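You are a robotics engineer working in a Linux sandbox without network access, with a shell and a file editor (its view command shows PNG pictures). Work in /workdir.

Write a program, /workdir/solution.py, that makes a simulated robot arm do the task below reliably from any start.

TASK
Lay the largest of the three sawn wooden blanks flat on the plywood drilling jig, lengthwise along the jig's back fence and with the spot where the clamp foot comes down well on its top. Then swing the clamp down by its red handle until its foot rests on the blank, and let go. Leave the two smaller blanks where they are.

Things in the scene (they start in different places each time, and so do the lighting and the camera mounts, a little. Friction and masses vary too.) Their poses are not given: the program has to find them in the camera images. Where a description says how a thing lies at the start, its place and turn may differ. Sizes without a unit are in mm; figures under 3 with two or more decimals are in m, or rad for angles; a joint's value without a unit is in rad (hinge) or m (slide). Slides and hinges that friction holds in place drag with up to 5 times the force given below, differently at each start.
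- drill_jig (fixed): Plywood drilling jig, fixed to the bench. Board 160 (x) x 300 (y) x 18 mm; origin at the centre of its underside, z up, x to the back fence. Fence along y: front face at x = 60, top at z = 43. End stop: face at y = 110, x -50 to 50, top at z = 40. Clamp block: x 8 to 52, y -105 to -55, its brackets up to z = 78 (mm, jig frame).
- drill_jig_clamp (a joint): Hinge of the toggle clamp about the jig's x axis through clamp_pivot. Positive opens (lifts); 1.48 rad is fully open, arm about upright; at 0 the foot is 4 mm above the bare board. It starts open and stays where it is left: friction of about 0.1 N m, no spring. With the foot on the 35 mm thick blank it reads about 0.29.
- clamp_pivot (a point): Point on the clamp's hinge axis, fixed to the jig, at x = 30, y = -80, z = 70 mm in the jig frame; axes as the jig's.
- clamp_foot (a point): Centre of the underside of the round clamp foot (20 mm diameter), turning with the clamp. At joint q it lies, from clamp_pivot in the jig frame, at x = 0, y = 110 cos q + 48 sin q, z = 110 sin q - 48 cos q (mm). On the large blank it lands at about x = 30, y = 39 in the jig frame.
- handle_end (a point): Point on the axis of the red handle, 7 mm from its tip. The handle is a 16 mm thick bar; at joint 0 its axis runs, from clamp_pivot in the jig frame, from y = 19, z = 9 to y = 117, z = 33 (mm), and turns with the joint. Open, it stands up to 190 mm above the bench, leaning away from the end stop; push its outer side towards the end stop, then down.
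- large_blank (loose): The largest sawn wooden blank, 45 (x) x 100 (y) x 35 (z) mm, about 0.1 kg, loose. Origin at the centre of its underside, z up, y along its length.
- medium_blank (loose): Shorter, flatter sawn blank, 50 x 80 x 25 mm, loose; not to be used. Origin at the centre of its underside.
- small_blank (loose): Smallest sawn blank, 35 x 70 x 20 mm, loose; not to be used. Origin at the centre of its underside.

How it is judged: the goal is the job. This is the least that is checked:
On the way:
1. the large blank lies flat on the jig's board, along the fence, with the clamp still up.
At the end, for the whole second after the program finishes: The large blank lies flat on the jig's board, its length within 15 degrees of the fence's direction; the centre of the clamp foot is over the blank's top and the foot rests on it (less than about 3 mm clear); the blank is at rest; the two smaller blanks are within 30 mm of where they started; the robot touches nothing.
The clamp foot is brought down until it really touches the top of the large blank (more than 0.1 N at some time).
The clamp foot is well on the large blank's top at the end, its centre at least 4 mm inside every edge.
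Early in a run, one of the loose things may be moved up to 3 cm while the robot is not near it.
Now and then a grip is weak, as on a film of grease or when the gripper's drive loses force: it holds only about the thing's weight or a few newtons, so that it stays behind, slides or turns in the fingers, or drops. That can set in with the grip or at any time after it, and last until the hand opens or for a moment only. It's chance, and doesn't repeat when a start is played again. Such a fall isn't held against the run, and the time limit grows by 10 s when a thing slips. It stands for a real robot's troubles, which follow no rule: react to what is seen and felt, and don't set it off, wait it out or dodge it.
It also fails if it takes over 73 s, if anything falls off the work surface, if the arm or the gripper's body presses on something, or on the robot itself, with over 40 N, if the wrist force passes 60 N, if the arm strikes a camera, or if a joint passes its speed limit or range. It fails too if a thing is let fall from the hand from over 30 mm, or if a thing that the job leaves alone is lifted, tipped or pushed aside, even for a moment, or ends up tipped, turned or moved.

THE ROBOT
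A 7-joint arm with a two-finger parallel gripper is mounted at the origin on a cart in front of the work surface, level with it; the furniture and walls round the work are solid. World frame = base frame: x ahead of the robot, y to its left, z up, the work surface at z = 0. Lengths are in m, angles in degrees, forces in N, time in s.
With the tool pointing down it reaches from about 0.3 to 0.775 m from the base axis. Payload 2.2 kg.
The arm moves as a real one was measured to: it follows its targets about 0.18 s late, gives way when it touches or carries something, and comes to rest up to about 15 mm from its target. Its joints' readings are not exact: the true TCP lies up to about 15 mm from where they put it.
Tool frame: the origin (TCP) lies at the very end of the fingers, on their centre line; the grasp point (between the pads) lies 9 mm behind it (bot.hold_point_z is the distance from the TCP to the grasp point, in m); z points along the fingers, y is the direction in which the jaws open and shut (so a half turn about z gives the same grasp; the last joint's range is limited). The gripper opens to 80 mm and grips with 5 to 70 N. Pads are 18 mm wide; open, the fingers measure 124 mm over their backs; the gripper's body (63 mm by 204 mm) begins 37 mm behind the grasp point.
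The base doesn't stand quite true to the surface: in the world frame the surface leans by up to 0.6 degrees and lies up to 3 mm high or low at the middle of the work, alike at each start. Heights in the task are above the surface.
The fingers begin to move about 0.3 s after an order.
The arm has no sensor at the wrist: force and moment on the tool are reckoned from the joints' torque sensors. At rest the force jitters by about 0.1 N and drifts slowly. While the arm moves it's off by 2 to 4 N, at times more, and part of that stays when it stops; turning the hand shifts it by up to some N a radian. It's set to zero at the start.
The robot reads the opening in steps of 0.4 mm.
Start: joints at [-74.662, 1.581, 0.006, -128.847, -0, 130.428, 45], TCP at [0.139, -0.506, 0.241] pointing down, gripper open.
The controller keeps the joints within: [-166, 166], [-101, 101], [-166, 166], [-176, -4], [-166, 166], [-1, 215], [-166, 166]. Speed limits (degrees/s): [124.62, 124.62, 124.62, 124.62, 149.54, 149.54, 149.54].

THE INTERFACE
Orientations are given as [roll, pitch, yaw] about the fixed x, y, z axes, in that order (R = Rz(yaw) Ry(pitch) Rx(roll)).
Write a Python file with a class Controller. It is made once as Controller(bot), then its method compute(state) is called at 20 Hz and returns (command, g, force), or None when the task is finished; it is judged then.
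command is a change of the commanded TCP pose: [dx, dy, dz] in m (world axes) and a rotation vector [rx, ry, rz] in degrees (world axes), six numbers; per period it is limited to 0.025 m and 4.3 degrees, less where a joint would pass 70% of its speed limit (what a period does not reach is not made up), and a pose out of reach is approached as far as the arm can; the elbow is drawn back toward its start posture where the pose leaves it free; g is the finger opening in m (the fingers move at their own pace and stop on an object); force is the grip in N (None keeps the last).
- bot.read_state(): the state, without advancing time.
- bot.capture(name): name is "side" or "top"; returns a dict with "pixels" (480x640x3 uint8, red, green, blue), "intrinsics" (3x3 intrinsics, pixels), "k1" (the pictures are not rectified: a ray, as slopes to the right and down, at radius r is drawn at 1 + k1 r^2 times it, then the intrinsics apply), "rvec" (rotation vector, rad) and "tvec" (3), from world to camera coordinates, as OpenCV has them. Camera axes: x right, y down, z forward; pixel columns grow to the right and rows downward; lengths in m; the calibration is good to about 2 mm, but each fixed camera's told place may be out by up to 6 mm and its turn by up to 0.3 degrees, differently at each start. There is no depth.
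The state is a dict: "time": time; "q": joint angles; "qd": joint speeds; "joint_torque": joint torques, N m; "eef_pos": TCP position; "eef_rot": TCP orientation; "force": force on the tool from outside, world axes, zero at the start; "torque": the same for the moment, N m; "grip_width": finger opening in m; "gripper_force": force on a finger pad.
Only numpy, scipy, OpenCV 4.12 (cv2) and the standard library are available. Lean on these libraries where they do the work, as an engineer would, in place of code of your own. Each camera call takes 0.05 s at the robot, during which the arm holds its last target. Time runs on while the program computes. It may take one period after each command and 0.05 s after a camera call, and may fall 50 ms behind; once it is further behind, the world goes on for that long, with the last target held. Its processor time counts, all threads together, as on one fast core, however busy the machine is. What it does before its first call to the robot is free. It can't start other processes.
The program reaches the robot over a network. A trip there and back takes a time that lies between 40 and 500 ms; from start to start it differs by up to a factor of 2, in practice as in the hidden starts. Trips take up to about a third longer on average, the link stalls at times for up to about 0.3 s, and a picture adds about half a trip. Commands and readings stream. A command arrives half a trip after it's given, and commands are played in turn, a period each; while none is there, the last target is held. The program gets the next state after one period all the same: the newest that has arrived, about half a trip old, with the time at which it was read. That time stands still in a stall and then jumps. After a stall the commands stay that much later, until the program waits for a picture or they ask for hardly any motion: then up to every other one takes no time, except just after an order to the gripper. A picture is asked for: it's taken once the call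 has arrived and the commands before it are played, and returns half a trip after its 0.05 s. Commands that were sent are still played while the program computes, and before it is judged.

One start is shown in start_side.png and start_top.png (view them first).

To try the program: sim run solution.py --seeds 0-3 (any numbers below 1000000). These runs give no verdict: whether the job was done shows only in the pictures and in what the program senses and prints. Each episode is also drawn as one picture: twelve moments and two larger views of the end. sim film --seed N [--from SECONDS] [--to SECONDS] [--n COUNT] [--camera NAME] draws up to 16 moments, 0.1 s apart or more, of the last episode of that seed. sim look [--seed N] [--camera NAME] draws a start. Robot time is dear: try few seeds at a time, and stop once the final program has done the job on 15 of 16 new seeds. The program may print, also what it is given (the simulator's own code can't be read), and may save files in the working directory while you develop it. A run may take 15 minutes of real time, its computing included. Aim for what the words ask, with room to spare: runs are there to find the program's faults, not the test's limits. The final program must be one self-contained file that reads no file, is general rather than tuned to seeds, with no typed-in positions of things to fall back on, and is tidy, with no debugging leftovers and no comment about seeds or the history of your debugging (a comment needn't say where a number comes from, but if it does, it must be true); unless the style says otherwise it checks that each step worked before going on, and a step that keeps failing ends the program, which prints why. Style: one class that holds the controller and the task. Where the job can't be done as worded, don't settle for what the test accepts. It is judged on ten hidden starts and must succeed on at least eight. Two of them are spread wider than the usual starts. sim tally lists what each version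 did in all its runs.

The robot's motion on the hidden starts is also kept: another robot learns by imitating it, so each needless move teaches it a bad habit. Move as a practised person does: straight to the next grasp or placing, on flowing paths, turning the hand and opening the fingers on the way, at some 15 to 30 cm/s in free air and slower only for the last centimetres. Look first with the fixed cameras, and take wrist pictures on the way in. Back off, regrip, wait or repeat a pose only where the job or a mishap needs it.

View /workdir/start_side.png

View /workdir/start_top.png

```bash
cd /workdir; ls -la; sim --help; sim run --help; sim look --help; nproc; python3 -V
```

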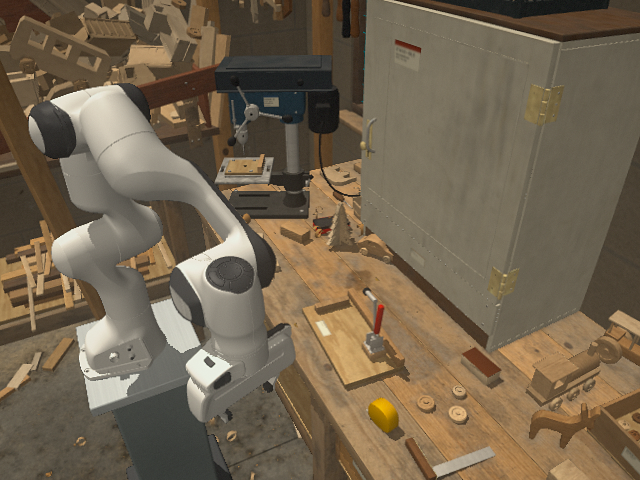

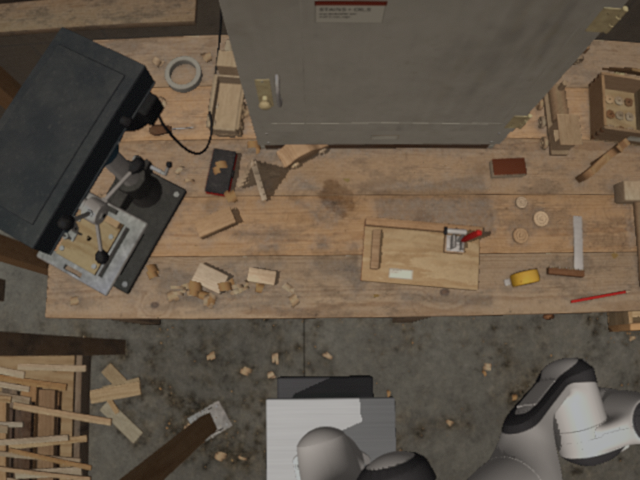

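```text
total 868
drwxr-xr-x  3 agent agent   4096 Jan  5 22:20 .
drwxr-xr-x 23 root  root    4096 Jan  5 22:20 ..
drwxr-xr-x  2 agent agent   4096 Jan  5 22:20 pics
-rw-r--r--  1 agent agent 489663 Jan  1  1970 start_side.png
-rw-r--r--  1 agent agent 381216 Jan  1  1970 start_top.png
usage: sim [-h] {run,look,film,tally} ...

positional arguments:
  {run,look,film,tally}

options:
  -h, --help            show this help message and exit
usage: sim run [-h] [--seeds SEEDS] [--film] program

positional arguments:
  program

options:
  -h, --help     show this help message and exit
  --seeds SEEDS
  --film
usage: sim look [-h] [--seed SEED] [--camera CAMERA]

options:
  -h, --help       show this help message and exit
  --seed SEED
  --camera CAMERA
4
Python 3.13.15
```

```bash
cd /workdir; for s in 0 1 2; do sim look --seed $s; done; ls -la pics; sim film --help; sim tally; python3 -c "
import cv2,scipy,numpy;print(cv2.__version__,scipy.__version__,numpy.__version__)"; pip list 2>/dev/null
```

```text
picture: /workdir/pics/look_1.png
picture: /workdir/pics/look_2.png
picture: /workdir/pics/look_3.png
total 1480
drwxr-xr-x 2 agent agent   4096 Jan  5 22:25 .
drwxr-xr-x 3 agent agent   4096 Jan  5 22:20 ..
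-rw-r--r-- 1 agent agent 495164 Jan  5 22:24 look_1.png
-rw-r--r-- 1 agent agent 502870 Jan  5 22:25 look_2.png
-rw-r--r-- 1 agent agent 506809 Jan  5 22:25 look_3.png
usage: sim film [-h] [--seed SEED] [--from START] [--to STOP] [--n N]
                [--camera CAMERA]

options:
  -h, --help       show this help message and exit
  --seed SEED
  --from START
  --to STOP
  --n N
  --camera CAMERA
no runs yet
4.12.0 1.16.1 2.3.5
```

```bash
cd /workdir; time (for s in 0 1 2 3 4 5; do sim look --seed $s --camera top; done); python3 -c "
import cv2,numpy as np
im=[cv2.imread(f'pics/look_{i}.png') for i in range(4,10)]
print(im[0].shape)
im=[cv2.resize(i[120:340,100:600],None,fx=2,fy=2,interpolation=cv2.INTER_CUBIC) for i in im]
cv2.imwrite('m.png',np.vstack([np.hstack(im[i:i+2]) for i in (0,2,4)]))"
```

View /workdir/m.png

View /workdir/pics/look_2.png

```text
picture: /workdir/pics/look_4.png
picture: /workdir/pics/look_5.png
picture: /workdir/pics/look_6.png
picture: /workdir/pics/look_7.png
picture: /workdir/pics/look_8.png
picture: /workdir/pics/look_9.png
(480, 640, 3)

real	0m9.052s
user	0m0.138s
sys	0m0.029s
```

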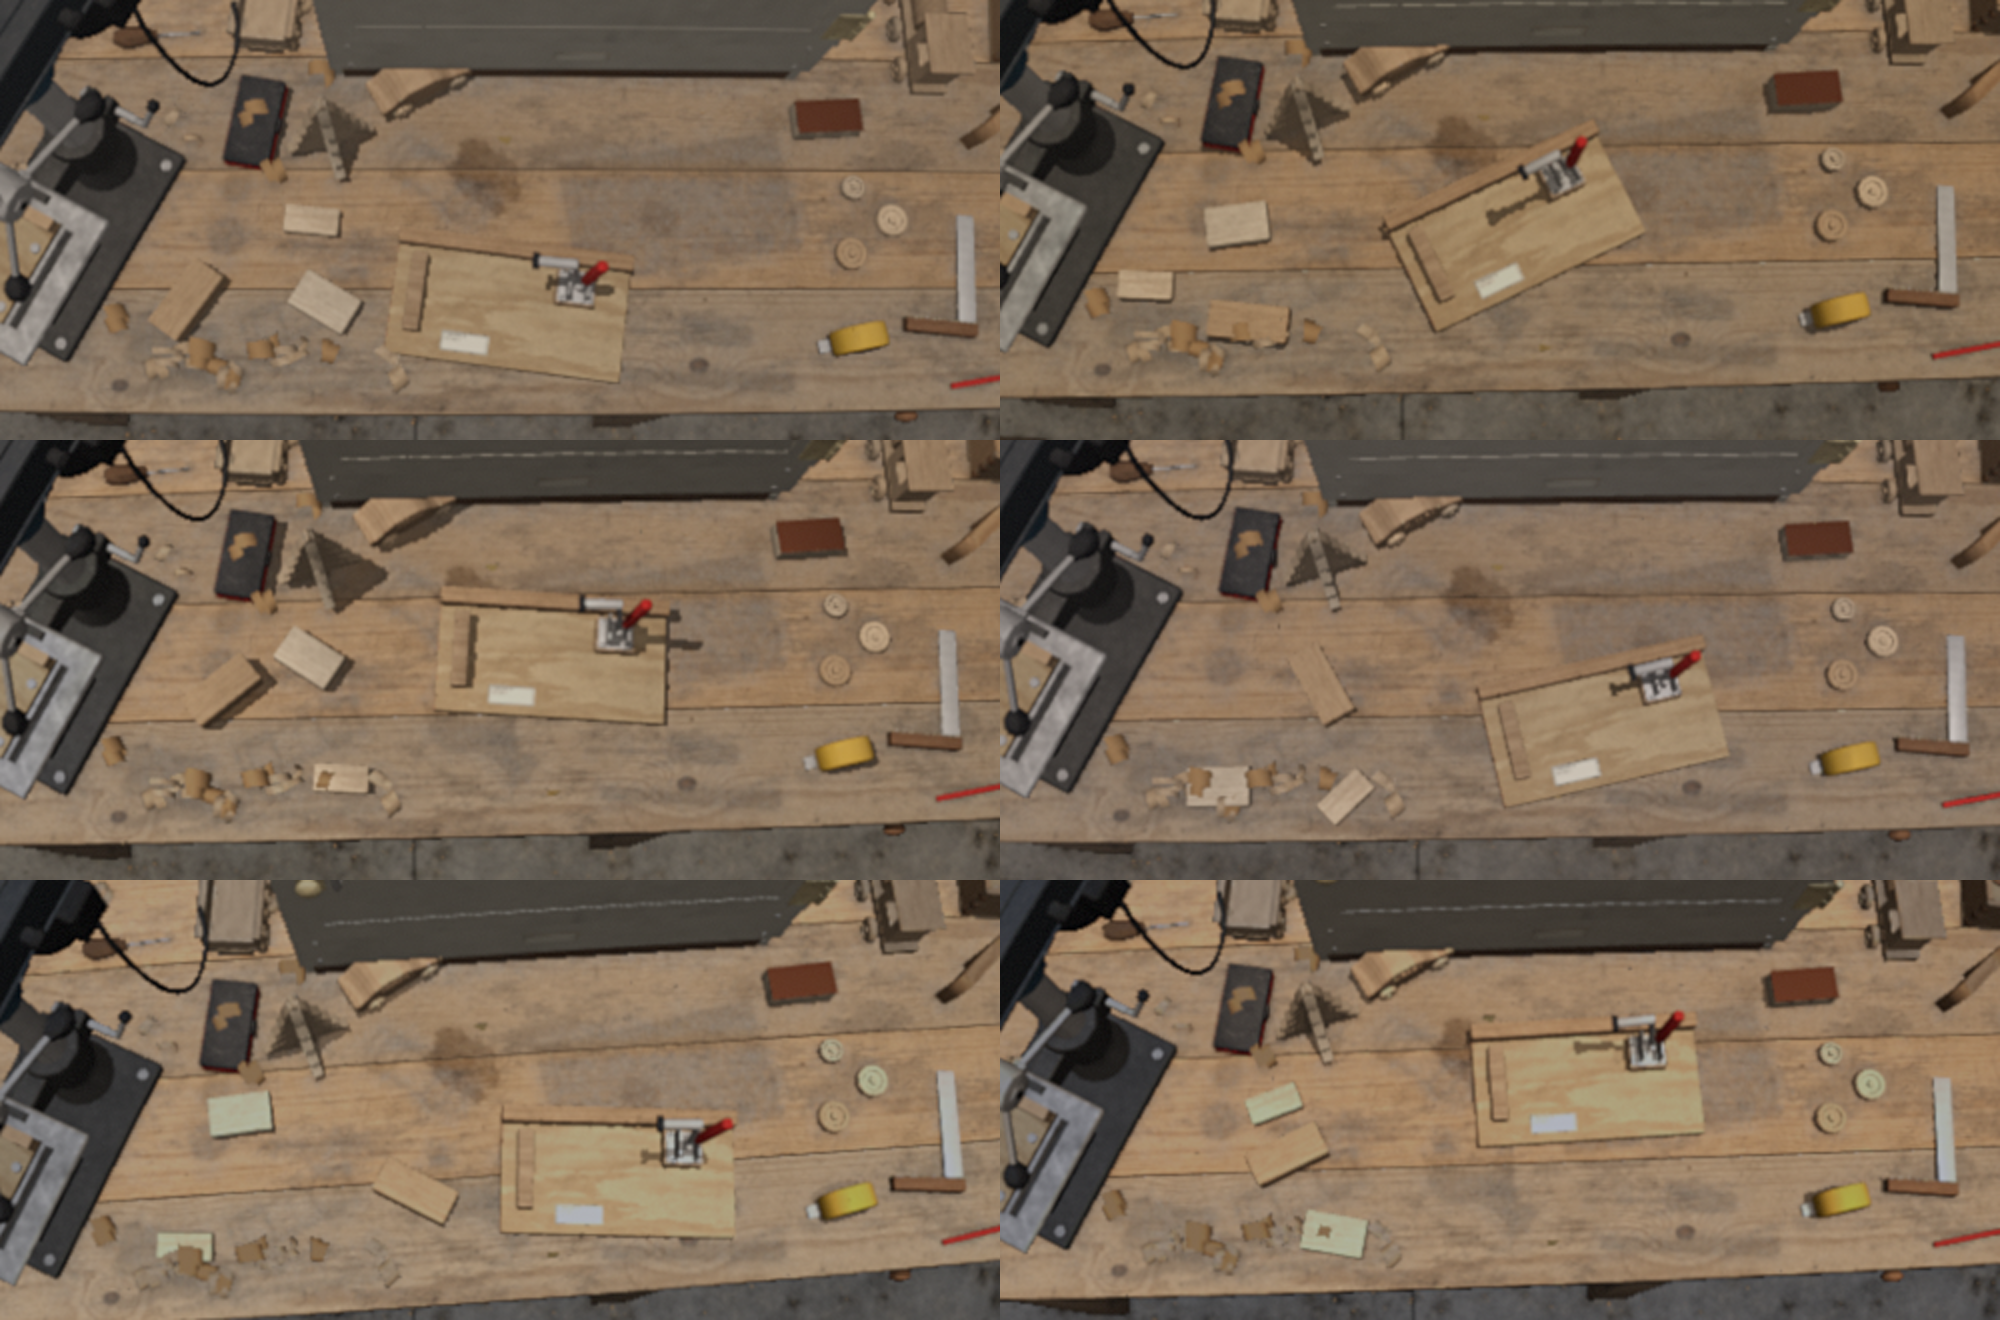

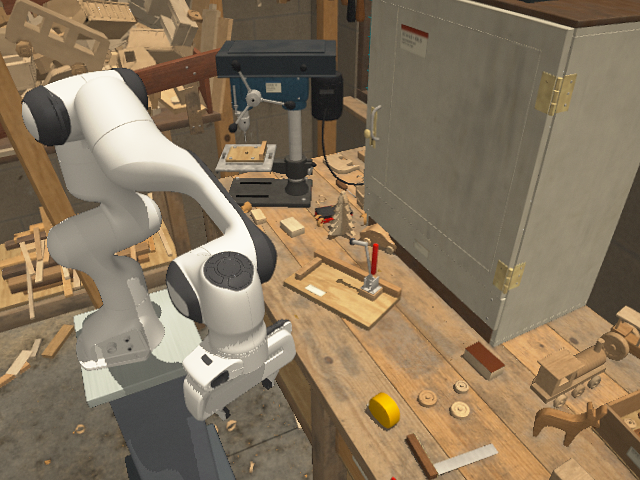

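```bash
cd /workdir; mkdir -p data; cat > grab.py <<'E'
import pickle, time, os, numpy as np
class Controller:
    def __init__(s, bot): s.bot=bot
    def compute(s, st):
        d={'st':st}
        for k,n in (('top','top'),('side','side'),('top2','top')):
            d[k]=s.bot.capture(n); print(k, s.bot.read_state()['time'])
        i=len([f for f in os.listdir('/workdir/data') if f.startswith('g')])
        pickle.dump(d,open(f'/workdir/data/g{int(d["top"]["pixels"].sum())}.pkl','wb'))
        print(int(d["top"]["pixels"].sum()))
        return None
E
time sim run grab.py --seeds 0-5; ls data
```

```text
seed 0: ran (1.9 s)
  peaks (forces smoothed over 0.04 s; joint_speed as a share of its limit): {'wrist_N': 0.1, 'joint_speed': 0.0}
  printed:
    top 0.15
    side 0.3667
    top2 0.5583
    84513363
seed 1: ran (2.02 s)
  peaks (forces smoothed over 0.04 s; joint_speed as a share of its limit): {'wrist_N': 0.1, 'joint_speed': 0.0}
  printed:
    top 0.1833
    side 0.4167
    top2 0.6583
    80885206
seed 2: ran (1.95 s)
  peaks (forces smoothed over 0.04 s; joint_speed as a share of its limit): {'wrist_N': 0.1, 'joint_speed': 0.0}
  printed:
    top 0.15
    side 0.375
    top2 0.5917
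    83872598
seed 3: ran (2.08 s)
  peaks (forces smoothed over 0.04 s; joint_speed as a share of its limit): {'wrist_N': 0.1, 'joint_speed': 0.0}
  printed:
    top 0.1917
    side 0.4583
    top2 0.7083
    82854647
seed 4: ran (1.83 s)
  peaks (forces smoothed over 0.04 s; joint_speed as a share of its limit): {'wrist_N': 0.1, 'joint_speed': 0.0}
  printed:
    top 0.1417
    side 0.3167
    top2 0.4917
    84027603
seed 5: ran (2.12 s)
  peaks (forces smoothed over 0.04 s; joint_speed as a share of its limit): {'wrist_N': 0.1, 'joint_speed': 0.0}
  printed:
    top 0.1833
    side 0.475
    top2 0.75
    80932935
6 run
g80885206.pkl
g80932935.pkl
g82854647.pkl
g83872598.pkl
g84027603.pkl
g84513363.pkl

real	0m5.800s
user	0m0.019s
sys	0m0.007s
```

```bash
cd /workdir/data; i=0; for n in 84513363 80885206 83872598 82854647 84027603 80932935; do mv g$n.pkl s$i.pkl; i=$((i+1)); done; cd ..; cat > u.py <<'E'
import pickle,numpy as np,cv2
np.set_printoptions(precision=4,suppress=True,linewidth=160)
def load(i): return pickle.load(open(f'/workdir/data/s{i}.pkl','rb'))
def proj(c,P):
    R=cv2.Rodrigues(np.array(c['rvec'],float))[0];K=np.array(c['intrinsics'])
    X=np.asarray(P)@R.T+np.ravel(c['tvec']);u=X[...,:2]/X[...,2:]
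    u=u*(1+c['k1']*(u**2).sum(-1,keepdims=True))
    return u*[K[0,0],K[1,1]]+K[:2,2]
def ortho(c,z,x0=.25,x1=.85,y0=-.5,y1=.6,r=.001):
    X,Y=np.meshgrid(np.arange(x1,x0,-r),np.arange(y1,y0,-r),indexing='ij')
    uv=proj(c,np.stack([X,Y,X*0+z],-1)).astype('f4')
    return cv2.remap(c['pixels'],uv[...,0],uv[...,1],cv2.INTER_CUBIC)
def cen(c):
    R=cv2.Rodrigues(np.array(c['rvec'],float))[0];return -R.T@np.ravel(c['tvec'])
def ray(c,uv):
    R=cv2.Rodrigues(np.array(c['rvec'],float))[0]
    u=cv2.undistortPoints(np.array([[uv]],float),np.array(c['intrinsics']),np.array([c['k1'],0,0,0]))[0,0]
    d=R.T@np.r_[u,1];return d/np.linalg.norm(d)
def back(c,uv,z):
    o=cen(c);d=ray(c,uv);return o+d*(z-o[2])/d[2]
def tri(a,ua,b,ub):
    A=0;B=0
    for c,u in((a,ua),(b,ub)):
        d=ray(c,u);M=np.eye(3)-np.outer(d,d);A=A+M;B=B+M@cen(c)
    return np.linalg.solve(A,B)
E
python3 -c "
from u import *
for i in range(6):
    d=load(i)
    for n in('top','side'): c=d[n];print(n,cen(c),c['rvec'],np.ravel(c['intrinsics'])[[0,4,2,5]],c['k1'])
    print((d['top']['pixels'].astype(float)-d['top2']['pixels']).std())
print(d['st'])
d=load(1)
o=ortho(d['top'],0)[...,::-1].copy()
for x in range(3,9): cv2.putText(o,'-%.1f'%(x/10),(0,850-x*100+4),0,.5,(0,255,0))
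for y in range(-4,6): cv2.putText(o,'|%.1f'%(y/10),(600-y*100,590),0,.5,(0,255,0))
cv2.imwrite('m.png',np.vstack([o,ortho(d['side'],0)[...,::-1]]))
ims=[cv2.resize(load(i)['side']['pixels'][170:400,210:450,::-1],None,fx=3,fy=3,interpolation=cv2.INTER_CUBIC) for i in range(6)]
cv2.imwrite('m2.png',np.vstack([np.hstack(ims[:3]),np.hstack(ims[3:])]))
"
```

View /workdir/m.png

View /workdir/m2.png

```text
top [0.2694 0.0479 1.4146] [ 2.1052 -2.1141  0.228 ] [555.9047 555.9047 316.2672 240.7832] -0.1369905132659091
side [-0.0116 -1.0629  0.9368] [ 2.107  -0.5197  0.2553] [513.8379 513.8379 315.1919 244.3735] -0.08004851795180616
0.9460245736194038
top [0.2692 0.0373 1.4101] [ 2.1048 -2.1444  0.2071] [555.9047 555.9047 316.2672 240.7832] -0.1369905132659091
side [ 0.0059 -1.0579  0.96  ] [ 2.1421 -0.506   0.2536] [513.8379 513.8379 315.1919 244.3735] -0.08004851795180616
0.9769366845603771
top [0.2554 0.0297 1.439 ] [ 2.0827 -2.1359  0.2153] [555.9047 555.9047 316.2672 240.7832] -0.1369905132659091
side [ 0.011  -1.0629  0.9551] [ 2.1044 -0.4992  0.253 ] [513.8379 513.8379 315.1919 244.3735] -0.08004851795180616
0.9919535560531271
top [0.2706 0.0293 1.4339] [ 2.1034 -2.1303  0.2042] [555.9047 555.9047 316.2672 240.7832] -0.1369905132659091
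side [-0.012  -1.0654  0.9517] [ 2.1302 -0.4672  0.2875] [513.8379 513.8379 315.1919 244.3735] -0.08004851795180616
0.9646906185730953
top [0.2714 0.0355 1.4067] [ 2.0302 -2.1843  0.2299] [555.9047 555.9047 316.2672 240.7832] -0.1369905132659091
side [-0.005  -1.0566  0.9605] [ 2.1276 -0.4855  0.2853] [513.8379 513.8379 315.1919 244.3735] -0.08004851795180616
1.0032330216210879
top [0.2457 0.0357 1.4367] [ 2.066  -2.1438  0.2339] [555.9047 555.9047 316.2672 240.7832] -0.1369905132659091
side [ 0.0169 -1.0681  0.9459] [ 2.1142 -0.48    0.2378] [513.8379 513.8379 315.1919 244.3735] -0.08004851795180616
1.0340260008150581
{'time': 0.0, 'q': array([ -74.6599,    1.5081,    0.0058, -128.8138,    0.0002,  130.4205,   44.9995]), 'qd': array([-0.0349, -0.0519, -0.0072, -0.0013, -0.0065, -0.099 , -0.0344]), 'joint_torque': array([ -0.1025, -28.9708,  -0.0584,  20.5782,   0.472 ,   2.1959,   0.1745]), 'eef_pos': array([ 0.139 , -0.5066,  0.2421]), 'eef_rot': array([-179.9997,   -0.0986,  -74.6537]), 'force': array([0., 0., 0.]), 'torque': array([-0.0006,  0.0015,  0.0024]), 'gripper_force': 0.0, 'grip_width': 0.080678}
```

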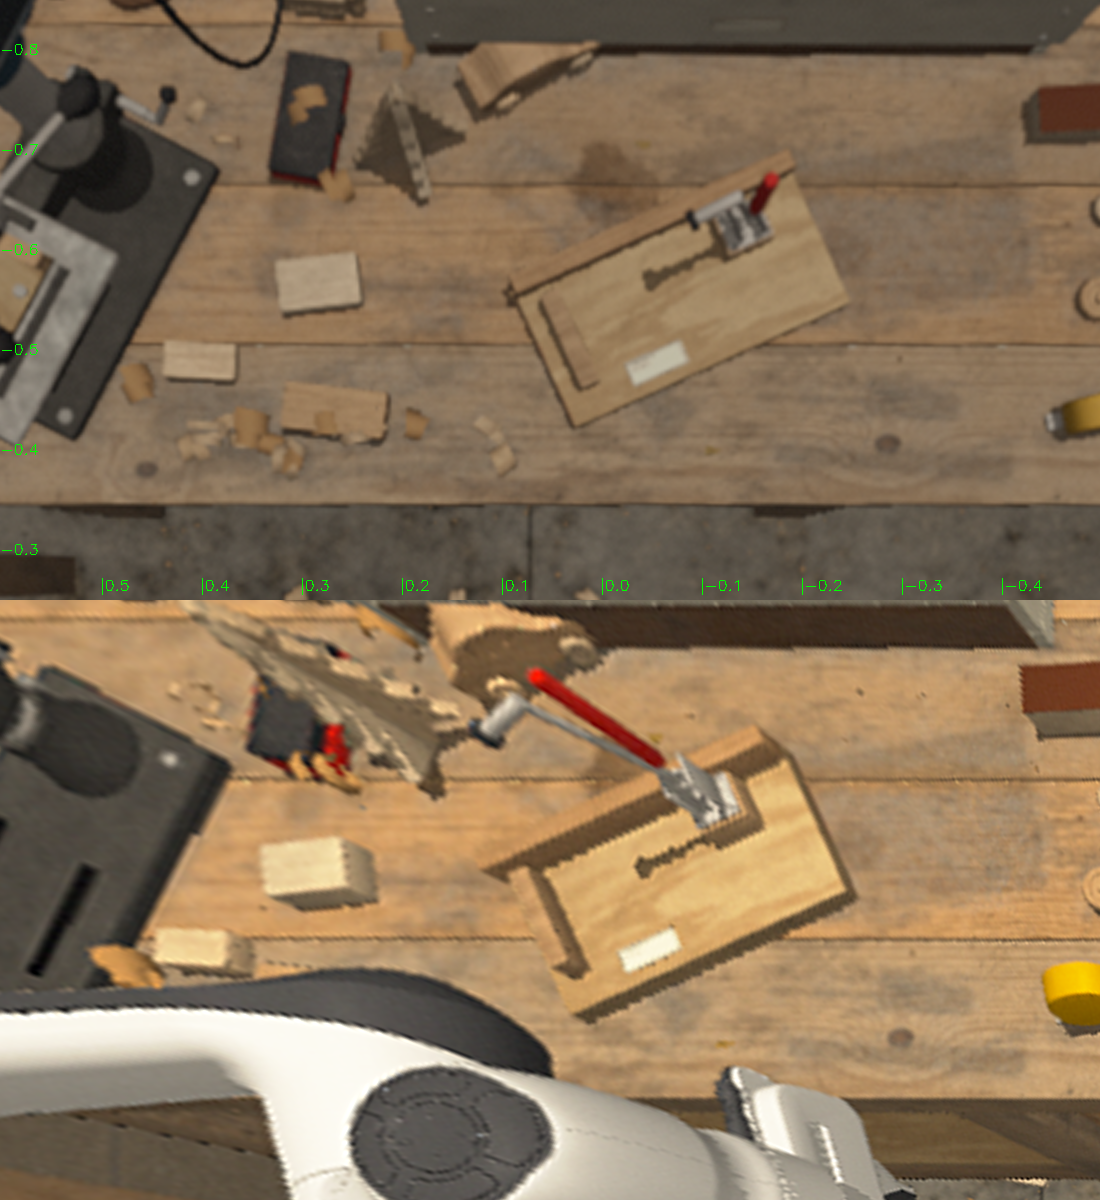

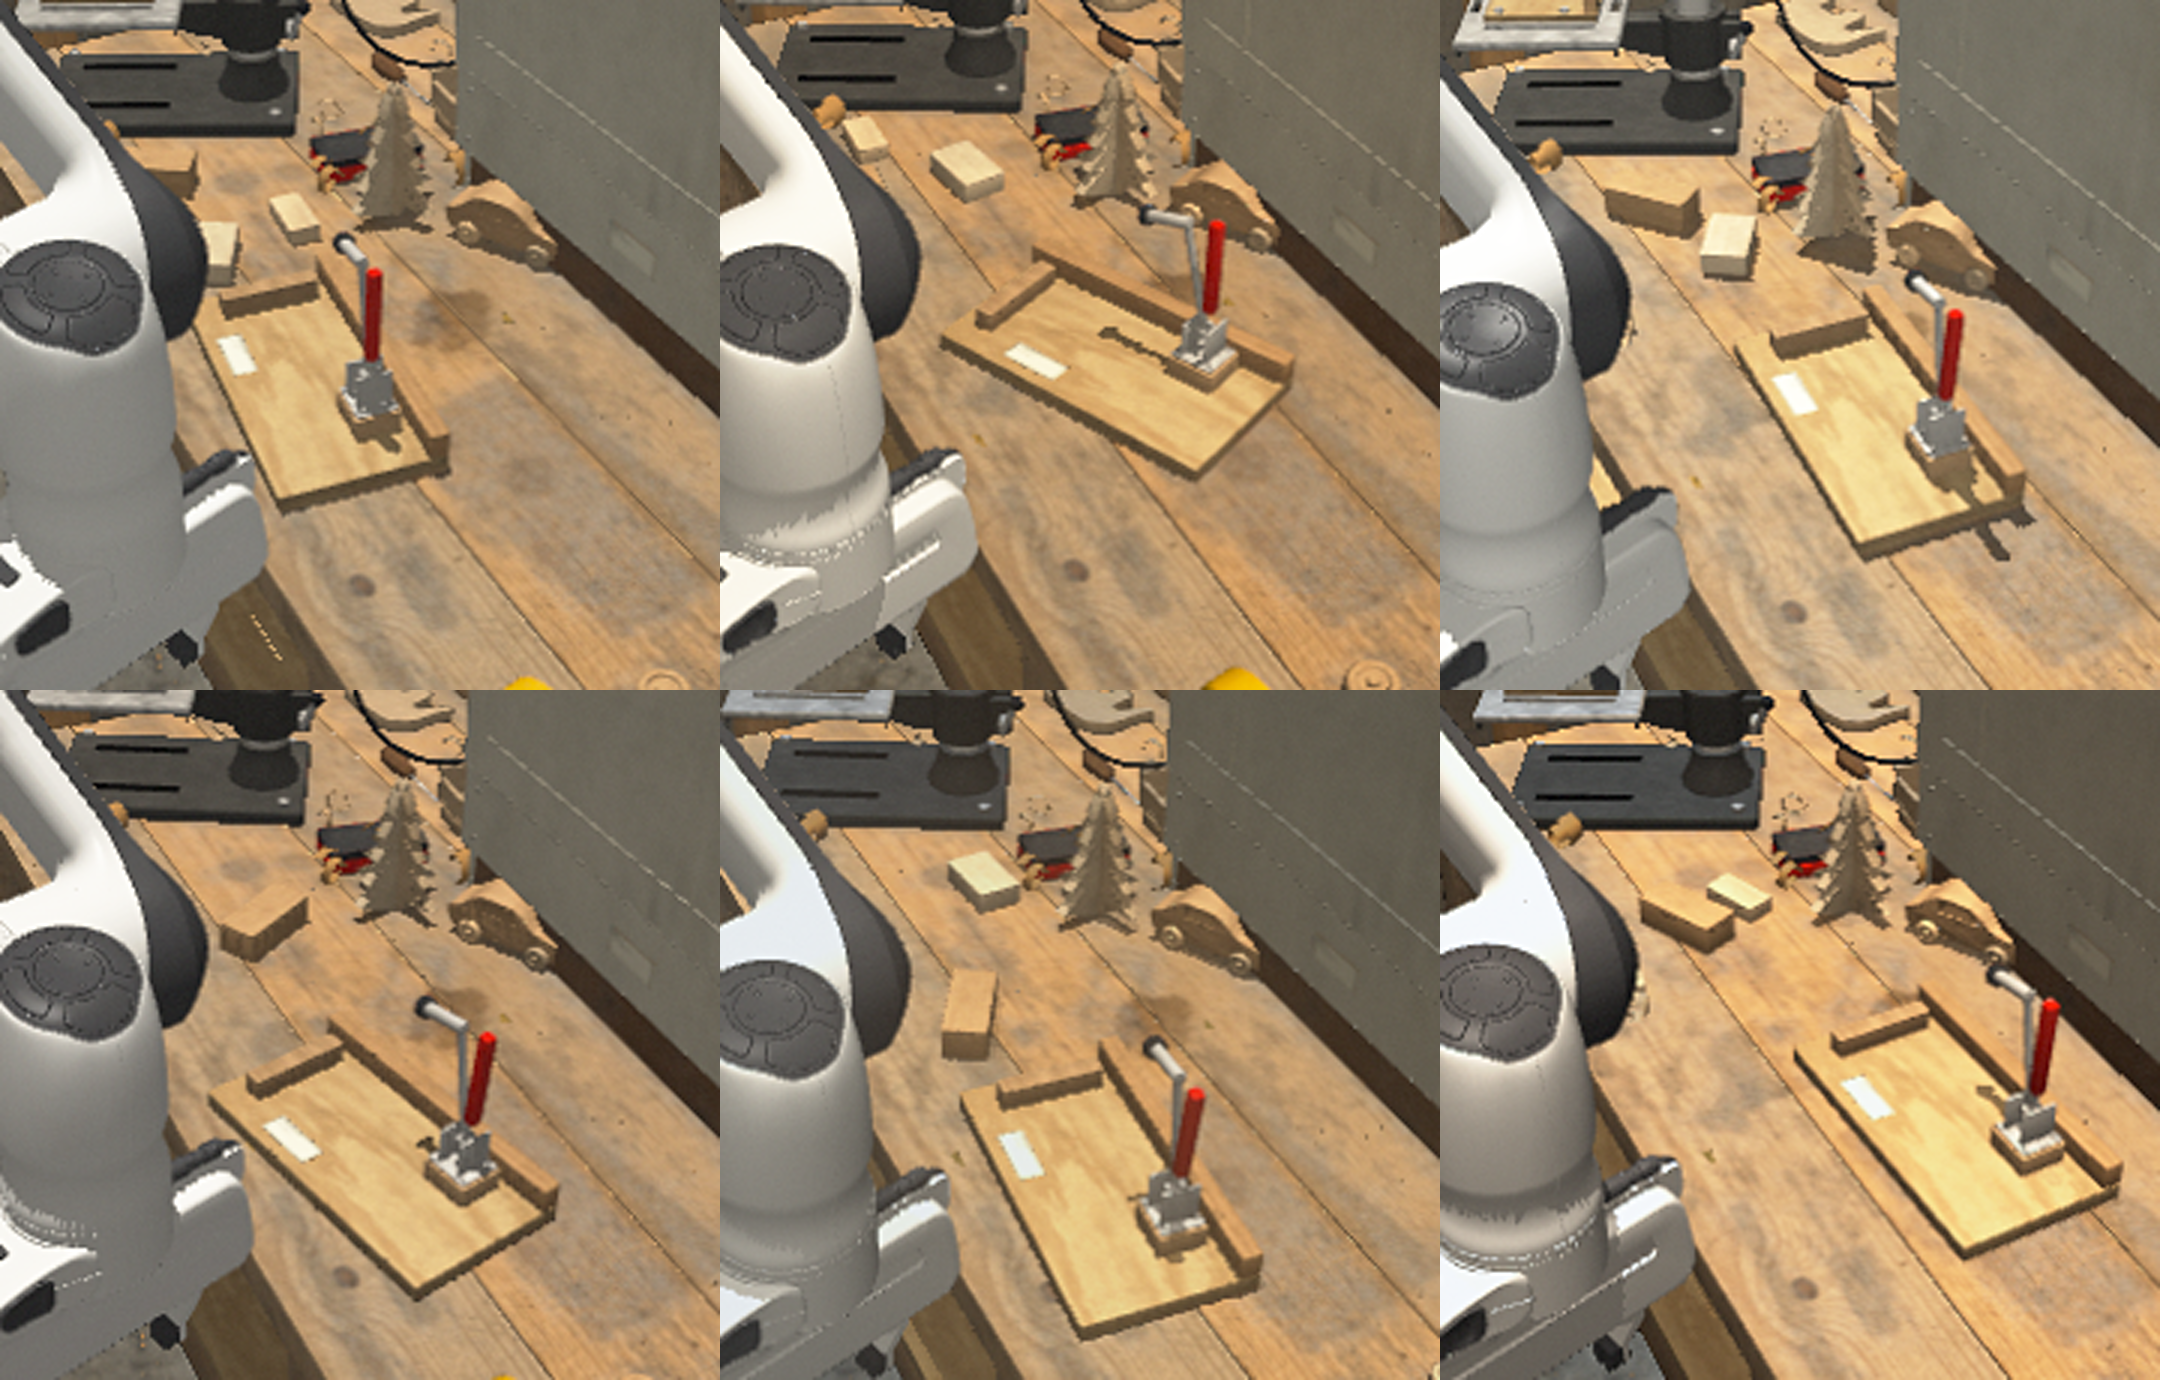

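```bash
cd /workdir; mkdir -p looks; for s in $(seq 0 59); do for c in top side; do f=$(sim look --seed $s --camera $c | awk '{print $2}'); mv $f looks/${c}_$s.png; done; done; ls looks | wc -l
cat > reg.py <<'E'
from u import *
ref=load(1); sift=cv2.SIFT_create(contrastThreshold=.015)
def feat(im):
    k,d=sift.detectAndCompute(cv2.cvtColor(im,cv2.COLOR_RGB2GRAY),None); return np.array([p.pt for p in k]),d
R={}
for n in('top','side'):
    p,d=feat(ref[n]['pixels']);P=np.array([back(ref[n],q,0) for q in p]);m=(P[:,0]>.34)&(P[:,0]<.82)&(abs(P[:,1])<.8);R[n]=P[m],d[m]
for s in range(60):
    o={}
    for n in('top','side'):
        im=cv2.imread(f'looks/{n}_{s}.png')[...,::-1].copy();p,d=feat(im)
        mm=[a for a,b in cv2.BFMatcher().knnMatch(R[n][1],d,k=2) if a.distance<.75*b.distance]
        c=dict(ref[n]);c['pixels']=im
        P=R[n][0][[a.queryIdx for a in mm]];q=p[[a.trainIdx for a in mm]]
        from scipy.optimize import least_squares
        H,inl=cv2.findHomography(proj(c,P),q,cv2.RANSAC,1.5);inl=inl.ravel()>0
        r0=np.ravel(c['rvec']);c0=cen(c)
        def mk(x):
            e=dict(c);e['rvec']=r0+x[:3];e['tvec']=-cv2.Rodrigues(e['rvec'])[0]@(c0+x[3:]);return e
        x=least_squares(lambda x:np.r_[(proj(mk(x),P[inl])-q[inl]).ravel()/.4,x[3:]/.015],np.zeros(6),loss='soft_l1').x
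        o[n]=mk(x)
        if s<6: print(s,n,inl.sum(),cen(o[n])-cen(load(s)[n]),back(o[n],proj(load(s)[n],[.5,.1,0]),0)-[.5,.1,0],(im-load(s)[n]['pixels'].astype(float)).std())
    if s>=6: pickle.dump(o,open(f'data/s{s}.pkl','wb'))
E
python3 reg.py; python3 -c "
from u import *
im=[ortho(load(s)['top'],.03,.33,.75,-.35,.55,.0018)[...,::-1].copy() for s in range(6,38)]
for i,m in enumerate(im): cv2.putText(m,str(i+6),(5,20),0,.7,(0,255,0),2)
cv2.imwrite('m.png',np.vstack([np.hstack(im[i:i+4]) for i in range(0,32,4)]))"
```

View /workdir/m.png

```text
120
0 top 399 [-0.0101 -0.0005 -0.0031] [-0.0087  0.0076  0.    ] 0.9443728685470687
0 side 256 [ 0.0026 -0.0023  0.0037] [ 0.0058 -0.007   0.    ] 1.7256349062778233
1 top 1044 [ 0.0004 -0.0001  0.0002] [ 0. -0.  0.] 0.9768156719951007
1 side 659 [ 0.0001 -0.0001 -0.    ] [-0. -0.  0.] 1.6998577063822546
2 top 332 [-0.0057  0.003  -0.0049] [-0.0104  0.0057  0.    ] 0.9933399067654586
2 side 214 [-0.0002 -0.0016  0.0021] [-0.0032 -0.0196  0.    ] 1.6593449437380619
3 top 416 [-0.0081  0.0017 -0.0051] [-0.0043  0.0124  0.    ] 0.9632260011269136
3 side 186 [ 0.0023 -0.0042  0.0007] [-0.0003 -0.0003  0.    ] 1.8052760704649944
4 top 351 [-0.0034  0.0017  0.0018] [0.0019 0.0064 0.    ] 1.006756146546863
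4 side 187 [0.0016 0.0031 0.0011] [ 0.0054 -0.0054  0.    ] 1.7745891001584606
5 top 334 [-0.0036  0.0012  0.0028] [-0.0037  0.0081  0.    ] 1.03321256772526
5 side 221 [ 0.0028  0.0033 -0.0015] [ 0.0026 -0.0148  0.    ] 1.7814457002217108
```

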